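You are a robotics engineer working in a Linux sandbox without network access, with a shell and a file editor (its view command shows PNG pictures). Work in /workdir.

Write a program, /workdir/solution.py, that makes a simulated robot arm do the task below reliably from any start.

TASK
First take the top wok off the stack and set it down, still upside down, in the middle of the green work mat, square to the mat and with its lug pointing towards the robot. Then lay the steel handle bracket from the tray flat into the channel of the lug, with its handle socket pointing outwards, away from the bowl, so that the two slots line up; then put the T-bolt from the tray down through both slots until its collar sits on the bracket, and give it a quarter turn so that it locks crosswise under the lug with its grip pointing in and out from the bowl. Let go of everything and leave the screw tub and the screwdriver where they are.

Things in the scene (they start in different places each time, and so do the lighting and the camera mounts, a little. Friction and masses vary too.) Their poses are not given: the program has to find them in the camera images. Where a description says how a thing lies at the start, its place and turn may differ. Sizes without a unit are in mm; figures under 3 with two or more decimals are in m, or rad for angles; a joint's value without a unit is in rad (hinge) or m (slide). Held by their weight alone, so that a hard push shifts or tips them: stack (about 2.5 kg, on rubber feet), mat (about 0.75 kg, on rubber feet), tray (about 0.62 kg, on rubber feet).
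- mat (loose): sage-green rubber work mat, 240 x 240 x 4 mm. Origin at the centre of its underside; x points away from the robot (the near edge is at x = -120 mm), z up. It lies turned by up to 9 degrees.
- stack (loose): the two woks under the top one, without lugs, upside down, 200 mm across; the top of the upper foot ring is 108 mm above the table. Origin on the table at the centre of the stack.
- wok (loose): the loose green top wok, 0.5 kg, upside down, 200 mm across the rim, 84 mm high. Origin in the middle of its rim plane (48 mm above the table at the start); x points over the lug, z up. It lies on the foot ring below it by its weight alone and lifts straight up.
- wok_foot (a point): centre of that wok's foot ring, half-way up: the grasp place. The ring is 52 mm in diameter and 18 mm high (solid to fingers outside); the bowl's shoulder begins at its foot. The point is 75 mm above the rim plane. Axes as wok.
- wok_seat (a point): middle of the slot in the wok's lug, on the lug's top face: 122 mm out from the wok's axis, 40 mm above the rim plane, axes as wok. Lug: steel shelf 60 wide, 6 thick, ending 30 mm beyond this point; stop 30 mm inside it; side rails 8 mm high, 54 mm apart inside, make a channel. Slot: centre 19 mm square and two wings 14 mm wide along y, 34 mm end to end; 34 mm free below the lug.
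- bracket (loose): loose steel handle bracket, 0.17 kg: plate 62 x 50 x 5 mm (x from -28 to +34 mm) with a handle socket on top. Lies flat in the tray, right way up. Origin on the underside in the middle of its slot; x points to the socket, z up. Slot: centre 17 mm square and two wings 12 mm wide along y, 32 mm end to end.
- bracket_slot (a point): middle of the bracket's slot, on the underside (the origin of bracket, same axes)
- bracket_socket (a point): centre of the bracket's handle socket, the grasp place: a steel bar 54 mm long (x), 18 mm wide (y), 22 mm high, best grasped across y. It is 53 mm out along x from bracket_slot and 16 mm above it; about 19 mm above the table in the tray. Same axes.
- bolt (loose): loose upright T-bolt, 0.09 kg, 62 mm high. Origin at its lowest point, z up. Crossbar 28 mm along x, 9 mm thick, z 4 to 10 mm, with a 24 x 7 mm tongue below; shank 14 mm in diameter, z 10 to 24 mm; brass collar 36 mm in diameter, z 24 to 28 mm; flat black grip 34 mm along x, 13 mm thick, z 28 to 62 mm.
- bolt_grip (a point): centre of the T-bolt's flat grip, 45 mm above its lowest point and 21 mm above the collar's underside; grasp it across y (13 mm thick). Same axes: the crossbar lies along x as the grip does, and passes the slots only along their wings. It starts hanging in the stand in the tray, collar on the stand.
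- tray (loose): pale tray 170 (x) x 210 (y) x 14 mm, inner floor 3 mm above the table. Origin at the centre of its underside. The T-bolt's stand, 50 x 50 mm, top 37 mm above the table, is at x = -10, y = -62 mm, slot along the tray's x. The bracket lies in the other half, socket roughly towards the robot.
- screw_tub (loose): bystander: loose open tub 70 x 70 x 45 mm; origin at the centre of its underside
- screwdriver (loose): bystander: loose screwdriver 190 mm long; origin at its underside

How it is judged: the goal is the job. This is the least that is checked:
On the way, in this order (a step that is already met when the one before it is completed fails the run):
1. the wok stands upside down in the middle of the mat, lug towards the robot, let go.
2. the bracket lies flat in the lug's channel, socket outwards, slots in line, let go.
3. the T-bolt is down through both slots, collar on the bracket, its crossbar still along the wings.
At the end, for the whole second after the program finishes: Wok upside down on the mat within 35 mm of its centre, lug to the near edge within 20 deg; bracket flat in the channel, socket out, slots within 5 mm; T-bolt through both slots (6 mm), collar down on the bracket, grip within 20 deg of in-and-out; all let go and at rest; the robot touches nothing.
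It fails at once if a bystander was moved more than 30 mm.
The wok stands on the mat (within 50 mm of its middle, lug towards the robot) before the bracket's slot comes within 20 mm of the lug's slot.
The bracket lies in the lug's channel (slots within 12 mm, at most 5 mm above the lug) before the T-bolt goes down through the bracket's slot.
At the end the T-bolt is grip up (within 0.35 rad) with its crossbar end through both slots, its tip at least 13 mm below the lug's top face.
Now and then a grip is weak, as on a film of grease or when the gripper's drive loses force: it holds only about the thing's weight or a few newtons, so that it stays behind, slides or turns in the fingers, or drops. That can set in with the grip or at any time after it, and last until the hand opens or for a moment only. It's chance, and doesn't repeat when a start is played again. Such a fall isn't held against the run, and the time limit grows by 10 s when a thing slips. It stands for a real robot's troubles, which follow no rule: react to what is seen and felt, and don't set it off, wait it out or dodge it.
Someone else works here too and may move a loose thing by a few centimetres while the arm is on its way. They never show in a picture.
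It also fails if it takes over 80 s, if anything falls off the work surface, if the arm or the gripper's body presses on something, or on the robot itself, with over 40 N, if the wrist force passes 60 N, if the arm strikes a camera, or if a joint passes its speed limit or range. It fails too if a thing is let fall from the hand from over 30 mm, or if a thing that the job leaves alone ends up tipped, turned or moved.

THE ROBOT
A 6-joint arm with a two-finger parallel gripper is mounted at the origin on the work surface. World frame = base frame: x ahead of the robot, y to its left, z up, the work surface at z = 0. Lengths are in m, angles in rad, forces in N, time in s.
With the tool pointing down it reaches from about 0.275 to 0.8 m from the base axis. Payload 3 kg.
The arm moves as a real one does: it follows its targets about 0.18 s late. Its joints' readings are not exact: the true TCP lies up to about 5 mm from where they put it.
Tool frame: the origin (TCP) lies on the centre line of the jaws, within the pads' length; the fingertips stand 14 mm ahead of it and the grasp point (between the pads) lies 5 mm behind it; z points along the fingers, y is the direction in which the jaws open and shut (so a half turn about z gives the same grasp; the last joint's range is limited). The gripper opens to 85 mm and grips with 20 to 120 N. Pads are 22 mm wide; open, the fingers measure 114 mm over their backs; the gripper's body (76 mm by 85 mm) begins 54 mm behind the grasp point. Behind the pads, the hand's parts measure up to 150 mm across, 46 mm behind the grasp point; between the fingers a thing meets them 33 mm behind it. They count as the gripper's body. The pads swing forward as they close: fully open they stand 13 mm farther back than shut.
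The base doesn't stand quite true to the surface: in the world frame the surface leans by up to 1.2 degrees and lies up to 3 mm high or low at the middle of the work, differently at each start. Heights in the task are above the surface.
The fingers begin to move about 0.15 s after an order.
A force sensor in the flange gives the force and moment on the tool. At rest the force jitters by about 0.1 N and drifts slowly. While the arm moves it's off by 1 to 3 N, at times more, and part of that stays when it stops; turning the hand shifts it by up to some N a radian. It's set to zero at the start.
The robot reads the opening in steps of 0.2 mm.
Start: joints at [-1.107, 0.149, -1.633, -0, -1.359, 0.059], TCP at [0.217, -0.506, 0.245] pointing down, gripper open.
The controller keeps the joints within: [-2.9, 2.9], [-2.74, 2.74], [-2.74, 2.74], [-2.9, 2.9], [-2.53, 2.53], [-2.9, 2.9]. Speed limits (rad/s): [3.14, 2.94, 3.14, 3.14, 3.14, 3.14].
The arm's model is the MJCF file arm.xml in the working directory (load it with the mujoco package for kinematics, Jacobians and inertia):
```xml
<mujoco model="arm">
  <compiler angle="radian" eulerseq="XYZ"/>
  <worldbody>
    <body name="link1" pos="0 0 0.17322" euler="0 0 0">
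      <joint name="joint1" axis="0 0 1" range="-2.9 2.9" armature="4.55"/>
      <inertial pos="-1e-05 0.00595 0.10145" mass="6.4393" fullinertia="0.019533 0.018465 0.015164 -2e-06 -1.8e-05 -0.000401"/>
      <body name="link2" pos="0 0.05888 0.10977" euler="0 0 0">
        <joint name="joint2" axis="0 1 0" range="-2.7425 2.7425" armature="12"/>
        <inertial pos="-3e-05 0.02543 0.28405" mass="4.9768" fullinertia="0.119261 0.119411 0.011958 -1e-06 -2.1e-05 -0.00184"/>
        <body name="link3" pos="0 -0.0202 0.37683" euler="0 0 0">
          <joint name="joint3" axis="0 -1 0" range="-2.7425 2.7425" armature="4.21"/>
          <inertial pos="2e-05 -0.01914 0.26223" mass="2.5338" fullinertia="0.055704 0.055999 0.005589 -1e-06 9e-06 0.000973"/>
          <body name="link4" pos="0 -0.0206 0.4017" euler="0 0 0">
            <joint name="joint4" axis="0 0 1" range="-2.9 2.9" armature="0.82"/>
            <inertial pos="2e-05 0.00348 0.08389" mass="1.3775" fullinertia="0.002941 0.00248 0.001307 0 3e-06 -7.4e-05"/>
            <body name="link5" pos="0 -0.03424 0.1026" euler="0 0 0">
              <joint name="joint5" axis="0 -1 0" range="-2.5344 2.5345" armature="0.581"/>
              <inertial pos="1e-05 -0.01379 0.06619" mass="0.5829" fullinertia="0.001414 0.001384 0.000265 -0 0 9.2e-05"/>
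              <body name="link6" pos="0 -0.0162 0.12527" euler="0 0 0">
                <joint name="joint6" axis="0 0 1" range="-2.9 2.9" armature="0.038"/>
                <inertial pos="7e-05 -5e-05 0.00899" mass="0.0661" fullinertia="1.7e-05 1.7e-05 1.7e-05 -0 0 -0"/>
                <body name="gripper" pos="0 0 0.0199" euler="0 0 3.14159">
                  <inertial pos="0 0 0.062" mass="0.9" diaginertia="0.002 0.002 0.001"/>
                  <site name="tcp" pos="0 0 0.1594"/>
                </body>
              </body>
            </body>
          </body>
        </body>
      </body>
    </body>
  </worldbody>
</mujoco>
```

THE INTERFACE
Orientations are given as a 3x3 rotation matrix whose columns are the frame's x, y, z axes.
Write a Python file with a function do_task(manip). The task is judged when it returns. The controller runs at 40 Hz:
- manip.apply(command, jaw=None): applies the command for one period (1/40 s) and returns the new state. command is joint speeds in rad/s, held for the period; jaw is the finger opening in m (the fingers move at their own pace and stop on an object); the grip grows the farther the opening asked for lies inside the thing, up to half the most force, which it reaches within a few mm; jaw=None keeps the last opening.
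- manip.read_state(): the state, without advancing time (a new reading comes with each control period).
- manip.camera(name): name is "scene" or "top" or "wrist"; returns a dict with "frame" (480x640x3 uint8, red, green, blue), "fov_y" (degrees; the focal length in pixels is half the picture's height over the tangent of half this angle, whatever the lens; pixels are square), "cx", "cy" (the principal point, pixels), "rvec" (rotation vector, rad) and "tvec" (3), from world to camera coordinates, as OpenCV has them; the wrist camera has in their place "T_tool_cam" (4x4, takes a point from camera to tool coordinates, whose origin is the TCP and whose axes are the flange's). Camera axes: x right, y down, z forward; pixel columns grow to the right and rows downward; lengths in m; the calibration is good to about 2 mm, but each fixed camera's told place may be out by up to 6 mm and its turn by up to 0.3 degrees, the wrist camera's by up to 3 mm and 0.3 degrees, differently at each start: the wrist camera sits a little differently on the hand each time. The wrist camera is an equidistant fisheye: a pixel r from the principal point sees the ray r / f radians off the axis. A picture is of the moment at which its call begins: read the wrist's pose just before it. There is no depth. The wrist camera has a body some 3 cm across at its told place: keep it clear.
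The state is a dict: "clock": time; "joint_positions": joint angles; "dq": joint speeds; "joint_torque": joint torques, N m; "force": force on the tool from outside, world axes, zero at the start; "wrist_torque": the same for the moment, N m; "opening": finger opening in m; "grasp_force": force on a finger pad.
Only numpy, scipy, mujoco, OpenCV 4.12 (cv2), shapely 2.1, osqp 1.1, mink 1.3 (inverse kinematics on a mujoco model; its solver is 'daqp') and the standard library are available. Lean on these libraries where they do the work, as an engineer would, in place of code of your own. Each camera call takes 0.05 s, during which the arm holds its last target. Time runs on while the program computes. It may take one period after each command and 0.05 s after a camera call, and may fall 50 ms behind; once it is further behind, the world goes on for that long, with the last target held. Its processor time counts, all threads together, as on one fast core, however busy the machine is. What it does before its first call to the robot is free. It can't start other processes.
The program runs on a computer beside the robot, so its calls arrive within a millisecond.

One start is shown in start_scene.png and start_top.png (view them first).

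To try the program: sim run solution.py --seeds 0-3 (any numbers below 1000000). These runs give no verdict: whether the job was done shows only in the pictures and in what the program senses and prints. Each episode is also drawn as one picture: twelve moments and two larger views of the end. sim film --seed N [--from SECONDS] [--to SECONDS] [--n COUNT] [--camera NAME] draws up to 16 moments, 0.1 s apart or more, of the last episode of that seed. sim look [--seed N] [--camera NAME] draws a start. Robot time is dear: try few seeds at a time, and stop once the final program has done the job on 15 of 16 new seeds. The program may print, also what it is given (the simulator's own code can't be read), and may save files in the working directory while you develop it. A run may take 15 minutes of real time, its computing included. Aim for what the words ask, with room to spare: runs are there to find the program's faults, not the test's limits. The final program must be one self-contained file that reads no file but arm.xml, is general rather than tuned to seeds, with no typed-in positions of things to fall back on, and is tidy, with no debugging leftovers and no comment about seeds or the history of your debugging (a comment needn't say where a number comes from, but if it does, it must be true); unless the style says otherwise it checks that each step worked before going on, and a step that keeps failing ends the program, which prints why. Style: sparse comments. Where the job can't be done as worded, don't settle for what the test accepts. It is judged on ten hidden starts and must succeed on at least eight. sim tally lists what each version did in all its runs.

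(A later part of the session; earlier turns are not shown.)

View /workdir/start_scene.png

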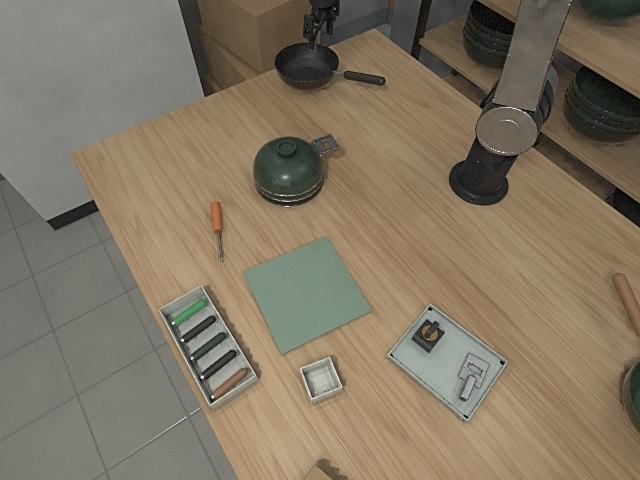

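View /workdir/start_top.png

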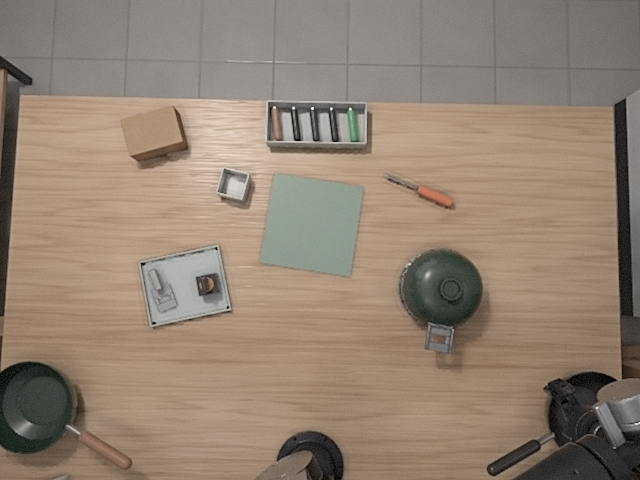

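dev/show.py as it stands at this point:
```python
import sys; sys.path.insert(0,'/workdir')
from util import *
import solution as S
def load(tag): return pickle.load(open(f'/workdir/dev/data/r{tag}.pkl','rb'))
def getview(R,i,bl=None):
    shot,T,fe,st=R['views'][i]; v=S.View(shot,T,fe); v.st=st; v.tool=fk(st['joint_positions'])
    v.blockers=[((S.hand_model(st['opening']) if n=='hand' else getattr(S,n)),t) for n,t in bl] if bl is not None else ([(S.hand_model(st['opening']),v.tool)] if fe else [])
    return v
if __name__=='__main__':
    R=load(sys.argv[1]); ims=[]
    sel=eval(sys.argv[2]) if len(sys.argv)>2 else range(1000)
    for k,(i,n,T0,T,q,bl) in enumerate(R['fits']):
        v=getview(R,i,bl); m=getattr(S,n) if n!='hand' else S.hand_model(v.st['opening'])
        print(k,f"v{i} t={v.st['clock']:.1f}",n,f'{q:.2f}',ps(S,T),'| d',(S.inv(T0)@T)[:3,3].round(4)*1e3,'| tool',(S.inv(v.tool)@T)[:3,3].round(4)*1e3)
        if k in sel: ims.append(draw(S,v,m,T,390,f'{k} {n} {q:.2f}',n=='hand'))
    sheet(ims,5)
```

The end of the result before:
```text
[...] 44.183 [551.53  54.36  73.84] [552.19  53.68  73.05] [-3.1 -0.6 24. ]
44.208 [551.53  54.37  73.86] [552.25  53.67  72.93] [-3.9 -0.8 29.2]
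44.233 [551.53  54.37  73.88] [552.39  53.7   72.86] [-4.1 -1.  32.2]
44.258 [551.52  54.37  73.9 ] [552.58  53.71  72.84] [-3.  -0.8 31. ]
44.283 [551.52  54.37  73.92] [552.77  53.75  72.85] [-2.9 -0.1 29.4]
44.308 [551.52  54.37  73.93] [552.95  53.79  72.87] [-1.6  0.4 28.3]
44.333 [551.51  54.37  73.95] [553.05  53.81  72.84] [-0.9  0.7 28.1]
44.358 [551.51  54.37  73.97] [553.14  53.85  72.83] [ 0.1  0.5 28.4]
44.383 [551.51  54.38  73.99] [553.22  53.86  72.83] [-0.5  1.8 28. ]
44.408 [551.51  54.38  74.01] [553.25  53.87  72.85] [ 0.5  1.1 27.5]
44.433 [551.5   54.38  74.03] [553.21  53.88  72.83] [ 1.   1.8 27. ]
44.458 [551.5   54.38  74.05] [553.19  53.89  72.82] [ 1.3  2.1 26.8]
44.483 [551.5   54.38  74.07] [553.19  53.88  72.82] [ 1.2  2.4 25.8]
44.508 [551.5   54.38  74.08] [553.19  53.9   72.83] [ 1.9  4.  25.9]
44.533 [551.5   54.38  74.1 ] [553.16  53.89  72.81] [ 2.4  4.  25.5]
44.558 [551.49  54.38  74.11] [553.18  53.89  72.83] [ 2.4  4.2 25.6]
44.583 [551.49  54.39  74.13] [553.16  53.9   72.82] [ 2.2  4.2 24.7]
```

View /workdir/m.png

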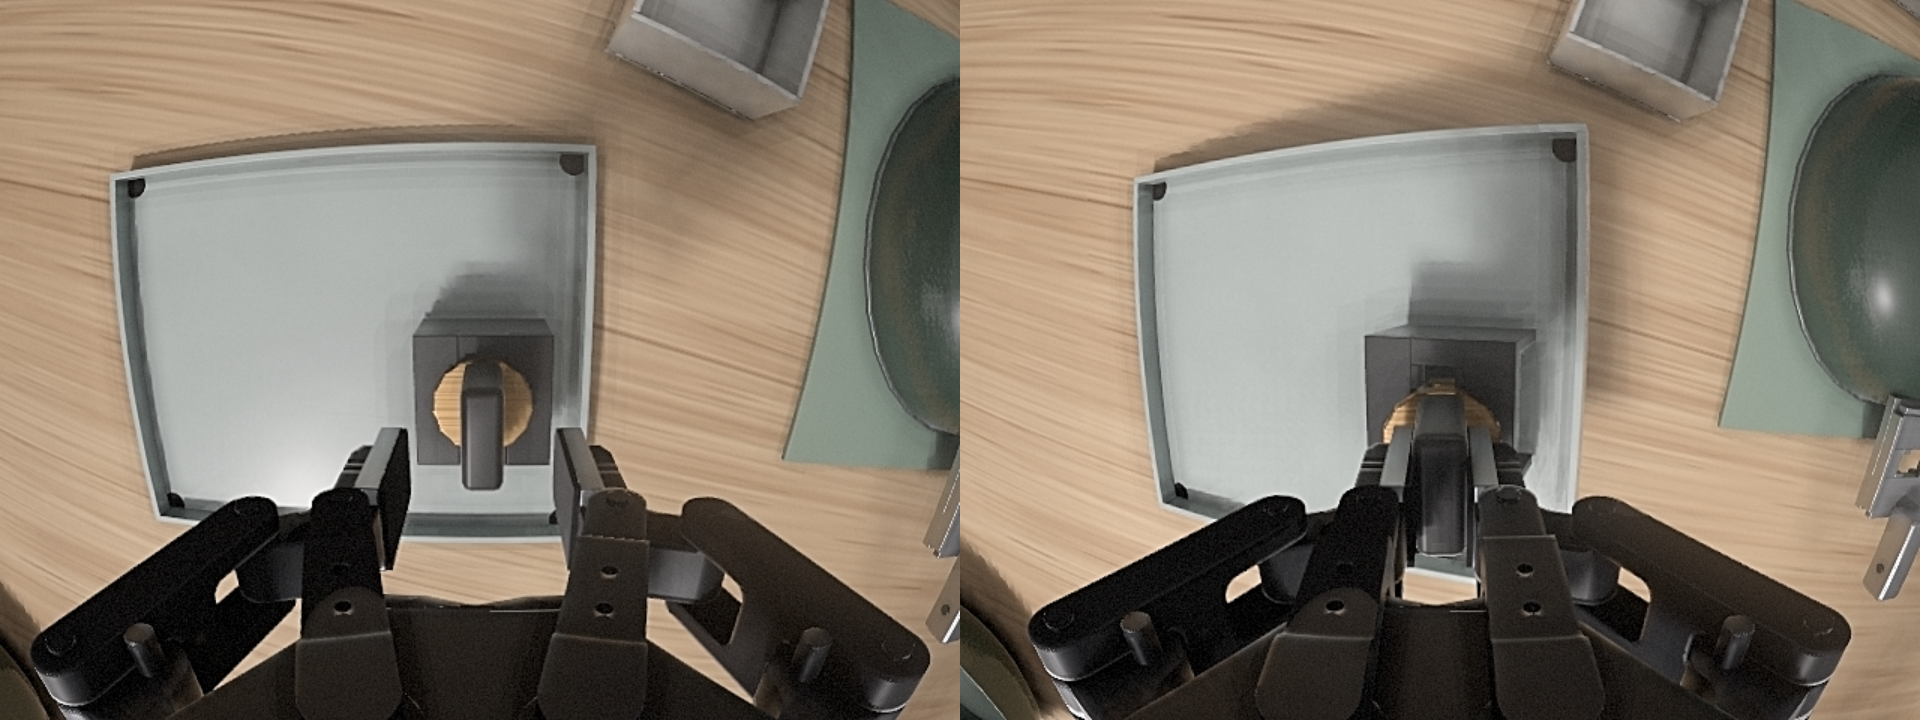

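```bash
cd /workdir/dev; cat > t4.py <<'E'
from show import *
R=load('7045'); F=R['fits']
def prof(v,T,pts_fn,vals,name):
    out=[]
    for x in vals:
        m=pts_fn(x); m.boxes=m.boxes[:0]; seen=v.visible(m,T); P=m.points[seen]
        uv=v.project(S.transform(T,P)); al=v.project(S.transform(T,P+1e-4*m.tangents[seen]))-uv; n=al[:,::-1]*(1,-1)/np.linalg.norm(al,axis=1,keepdims=True)
        g=v.sample(v.image,(uv+.6*n)[None])-v.sample(v.image,(uv-.6*n)[None]); out.append(np.linalg.norm(g[0],axis=1).mean())
    print(name,' '.join(f'{a:.1f}:{b:.0f}' for a,b in zip(vals,out)))
ims=[]
for k in (24,25):
    i,n,T0,T,q,bl=F[k]; v=getview(R,i,bl)
    st,q=S.fit(v,S.STAND,T@S.shift(z=-.013),S.spread(3,3,.1,3)); print('stand',ps(S,st),q,'bolt in stand',ps(S,S.inv(st)@T))
    tr,q=S.fit(v,S.TRAY,st@S.shift(.01,.062),S.spread(3,3,1,3)); print('tray',ps(S,tr),q,ps(S,S.inv(tr)@T))
    B=S.level(T); B[2,3]=st[2,3]+.013
    prof(v,B,lambda r:S.Model(1).outline(S.circle(r),28),np.arange(16.6,19,.2),'collar')
    prof(v,B,lambda r:S.Model(1).line((-12,r,61),(12,r,61)).line((-12,-r,61),(12,-r,61)),np.arange(4,7.6,.25),'gripy')
i,n,T0,T,q,bl=F[11]; v=getview(R,i,bl)
for k in (6,8,11):
    i,n,T0,T,q,bl=F[k]; v=getview(R,i,bl)
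    L,q=S.fit(v,S.LUG,T@S.SEAT,S.spread(3,3,1,3)); print('lug',ps(S,L),ps(S,T@S.SEAT))
    W=S.level(T); W[2,3]=L[2,3]-.040
    prof(v,W,lambda r:S.Model(1).outline(S.circle(r),84),np.arange(19,27.5,.4),'ring')
    v2=v.plan(v.rgb,W@S.shift(z=.084),.04,.04,.000125)[0]; ims.append(v2[:640,:640,::-1])
i,n,T0,T,q,bl=F[31]; v=getview(R,i,bl)
ims.append(v.plan(v.rgb,F[25][3]@S.shift(z=.024),.06,.06,.000187)[0][:640,:640,::-1])
for k in(27,29):
    i,n,T0,T,q,bl=F[k]; v=getview(R,i,bl); ims.append(cv2.resize(v.rgb[200:360,240:400,::-1],(640,640),interpolation=cv2.INTER_CUBIC))
sheet(ims,3)
for c,s,*_ in R['states']:
    if 34.9<s['clock']<35.75: print(round(s['clock'],2),fk(s['joint_positions'])[:3,3]*1e3,s['force'].round(1),s['wrist_torque'])
E
python t4.py
```

View /workdir/m.png

```text
stand [536.8218 325.0592  -3.3891] yaw 15.5 n [-0.5934 -0.0319] 0.9347206689417362 bolt in stand [-0.2027  0.0681 11.193 ] yaw 0.1 n [-0.0006  0.0003]
tray [529.577  387.229   -6.3929] yaw 15.3 n [0.1296 0.4247] 0.8773045223848573 [ -9.8076 -61.8749  13.7484] yaw 0.3 n [-0.8185 -0.2492]
collar 16.6:11 16.8:13 17.0:17 17.2:24 17.4:31 17.6:33 17.8:30 18.0:23 18.2:17 18.4:13 18.6:10 18.8:8
gripy 4.0:3 4.2:4 4.5:5 4.8:6 5.0:6 5.2:6 5.5:8 5.8:22 6.0:40 6.2:39 6.5:24 6.8:16 7.0:12 7.2:9 7.5:8
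stand [536.59   325.4712  -2.2905] yaw 15.7 n [-0.0596 -0.3381] 0.8322721756296232 bolt in stand [-1.0613  0.1489  9.4973] yaw -1.1 n [-0.0083  0.0003]
tray [529.0654 387.5126  -4.626 ] yaw 15.5 n [-0.3384  0.0821] 0.8306187355324396 [-10.3675 -61.7344  11.7032] yaw -0.9 n [ 0.148  -0.4791]
collar 16.6:26 16.8:30 17.0:31 17.2:28 17.4:26 17.6:25 17.8:24 18.0:23 18.2:22 18.4:20 18.6:16 18.8:13
gripy 4.0:31 4.2:32 4.5:27 4.8:17 5.0:9 5.2:9 5.5:27 5.8:48 6.0:37 6.2:39 6.5:36 6.8:28 7.0:23 7.2:18 7.5:7
lug [ 452.7435 -339.1146   86.9846] yaw -159.1 n [1.4418 0.1794] [ 453.0654 -339.1583   87.4416] yaw -159.1 n [1.2179 0.5986]
ring 19.0:11 19.4:10 19.8:10 20.2:9 20.6:8 21.0:8 21.4:8 21.8:10 22.2:9 22.6:9 23.0:12 23.4:9 23.8:8 24.2:6 24.6:5 25.0:6 25.4:5 25.8:5 26.2:6 26.6:7 27.0:8 27.4:6
lug [541.106  60.881  93.057] yaw -172.3 n [ 1.2945 -0.6335] [541.2624  60.8407  93.2246] yaw -172.2 n [ 1.3579 -0.516 ]
ring 19.0:7 19.4:7 19.8:8 20.2:7 20.6:6 21.0:6 21.4:6 21.8:7 22.2:6 22.6:9 23.0:9 23.4:8 23.8:9 24.2:7 24.6:8 25.0:5 25.4:4 25.8:5 26.2:4 26.6:5 27.0:5 27.4:5
lug [550.7933  55.5503  40.9094] yaw -171.8 n [1.5347 0.1086] [550.9294  55.4936  41.1832] yaw -171.8 n [1.224  0.2333]
ring 19.0:16 19.4:16 19.8:13 20.2:11 20.6:10 21.0:9 21.4:8 21.8:7 22.2:7 22.6:11 23.0:10 23.4:7 23.8:9 24.2:7 24.6:6 25.0:6 25.4:6 25.8:6 26.2:6 26.6:8 27.0:8 27.4:8
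34.91 [536.3227 324.9138  61.2498] [2.1 9.7 0.6] [ 0.047  -0.0222  0.1648]
34.93 [536.3349 324.9208  61.2539] [2.1 9.5 0.5] [ 0.0448 -0.0196  0.1682]
34.96 [536.3254 324.8976  61.2437] [2.3 9.5 0.6] [ 0.042  -0.0071  0.1686]
34.98 [536.3077 324.9218  61.2382] [2.2 9.8 0.3] [ 0.0415 -0.0161  0.1556]
35.01 [536.3169 324.91    61.24  ] [2.3 9.5 0.6] [ 0.0421 -0.018   0.1605]
35.03 [536.3243 324.9039  61.2347] [2.1 9.7 0.5] [ 0.0462 -0.0215  0.1723]
35.06 [536.3439 324.9067  61.292 ] [ 1.1  8.3 10.9] [-0.1481  0.195   0.1682]
35.08 [536.4063 324.9362  61.3337] [ 2.9  9.6 10.7] [ 0.1031 -0.1606  0.1625]
35.11 [536.3788 324.965   61.3381] [2.5 9.8 8.6] [ 0.0917 -0.1006  0.1645]
35.13 [536.3937 324.9553  61.3391] [2.5 9.8 8.1] [ 0.0749 -0.1065  0.1686]
35.16 [536.4039 324.9401  61.3419] [2.6 9.7 8.3] [ 0.0845 -0.0997  0.1587]
35.18 [536.3883 324.9583  61.3269] [2.6 9.6 8.3] [ 0.0797 -0.1121  0.1574]
35.21 [536.4009 324.9245  61.3325] [2.5 9.7 8.2] [ 0.0858 -0.1122  0.1651]
35.23 [536.3928 324.941   61.3344] [2.8 9.9 8.2] [ 0.0803 -0.1104  0.1578]
35.26 [536.414  324.9372  61.3529] [2.6 9.8 8.2] [ 0.0895 -0.1032  0.1644]
35.28 [536.4058 324.9398  61.3534] [2.7 9.7 8.3] [ 0.0843 -0.1044  0.169 ]
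35.31 [536.389  324.9499  61.33  ] [2.6 9.8 8.3] [ 0.0849 -0.1124  0.1622]
35.33 [536.4026 324.9483  61.3516] [2.5 9.6 8.4] [ 0.0932 -0.1085  0.1596]
35.36 [536.3754 324.9454  61.3394] [2.7 9.7 8.4] [ 0.0899 -0.1063  0.174 ]
35.38 [536.4094 324.9493  61.343 ] [2.5 9.7 8.3] [ 0.0824 -0.1011  0.1683]
35.41 [536.3905 324.9579  61.3462] [2.8 9.7 8.4] [ 0.0806 -0.1033  0.1584]
35.43 [536.3978 324.9325  61.3321] [2.5 9.8 8.4] [ 0.0828 -0.1034  0.1579]
35.46 [536.4078 324.94    61.3535] [2.8 9.8 8.3] [ 0.0901 -0.1161  0.1607]
35.48 [536.3988 324.9402  61.3377] [2.7 9.8 8.3] [ 0.0855 -0.1055  0.1614]
35.51 [536.3608 324.9548  61.3313] [ 3.4 10.2  8. ] [ 0.1842 -0.2526  0.1594]
35.53 [536.1092 324.7608  61.4017] [ 3.6 10.3  3. ] [ 0.2311 -0.2284  0.1602]
35.56 [535.4484 324.3167  61.7328] [ 2.7  9.9 -1.8] [ 0.0565 -0.023   0.1611]
35.58 [534.5219 323.6892  62.6799] [ 2.5  9.9 -1.3] [ 0.0689 -0.052   0.1712]
35.61 [533.3636 322.9355  64.1971] [ 2.4  9.5 -1.9] [ 0.049  -0.0145  0.1671]
35.63 [532.4187 322.3381  66.4328] [ 4.5 12.4 -3.5] [ 0.6752 -0.3678  0.164 ]
35.66 [531.9538 322.0001  69.571 ] [ 3.5 11.3 -8. ] [ 0.4238 -0.1603  0.1724]
35.68 [531.7282 321.8202  73.3109] [ 1.   9.3 -6.4] [0.0964 0.1559 0.174 ]
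35.71 [531.781  321.873   77.7179] [ 2.1  9.7 -6. ] [ 0.2339 -0.0571  0.1715]
35.73 [532.0629 322.0489  82.5408] [ 1.7  9.8 -6.6] [0.1694 0.0066 0.1665]
```

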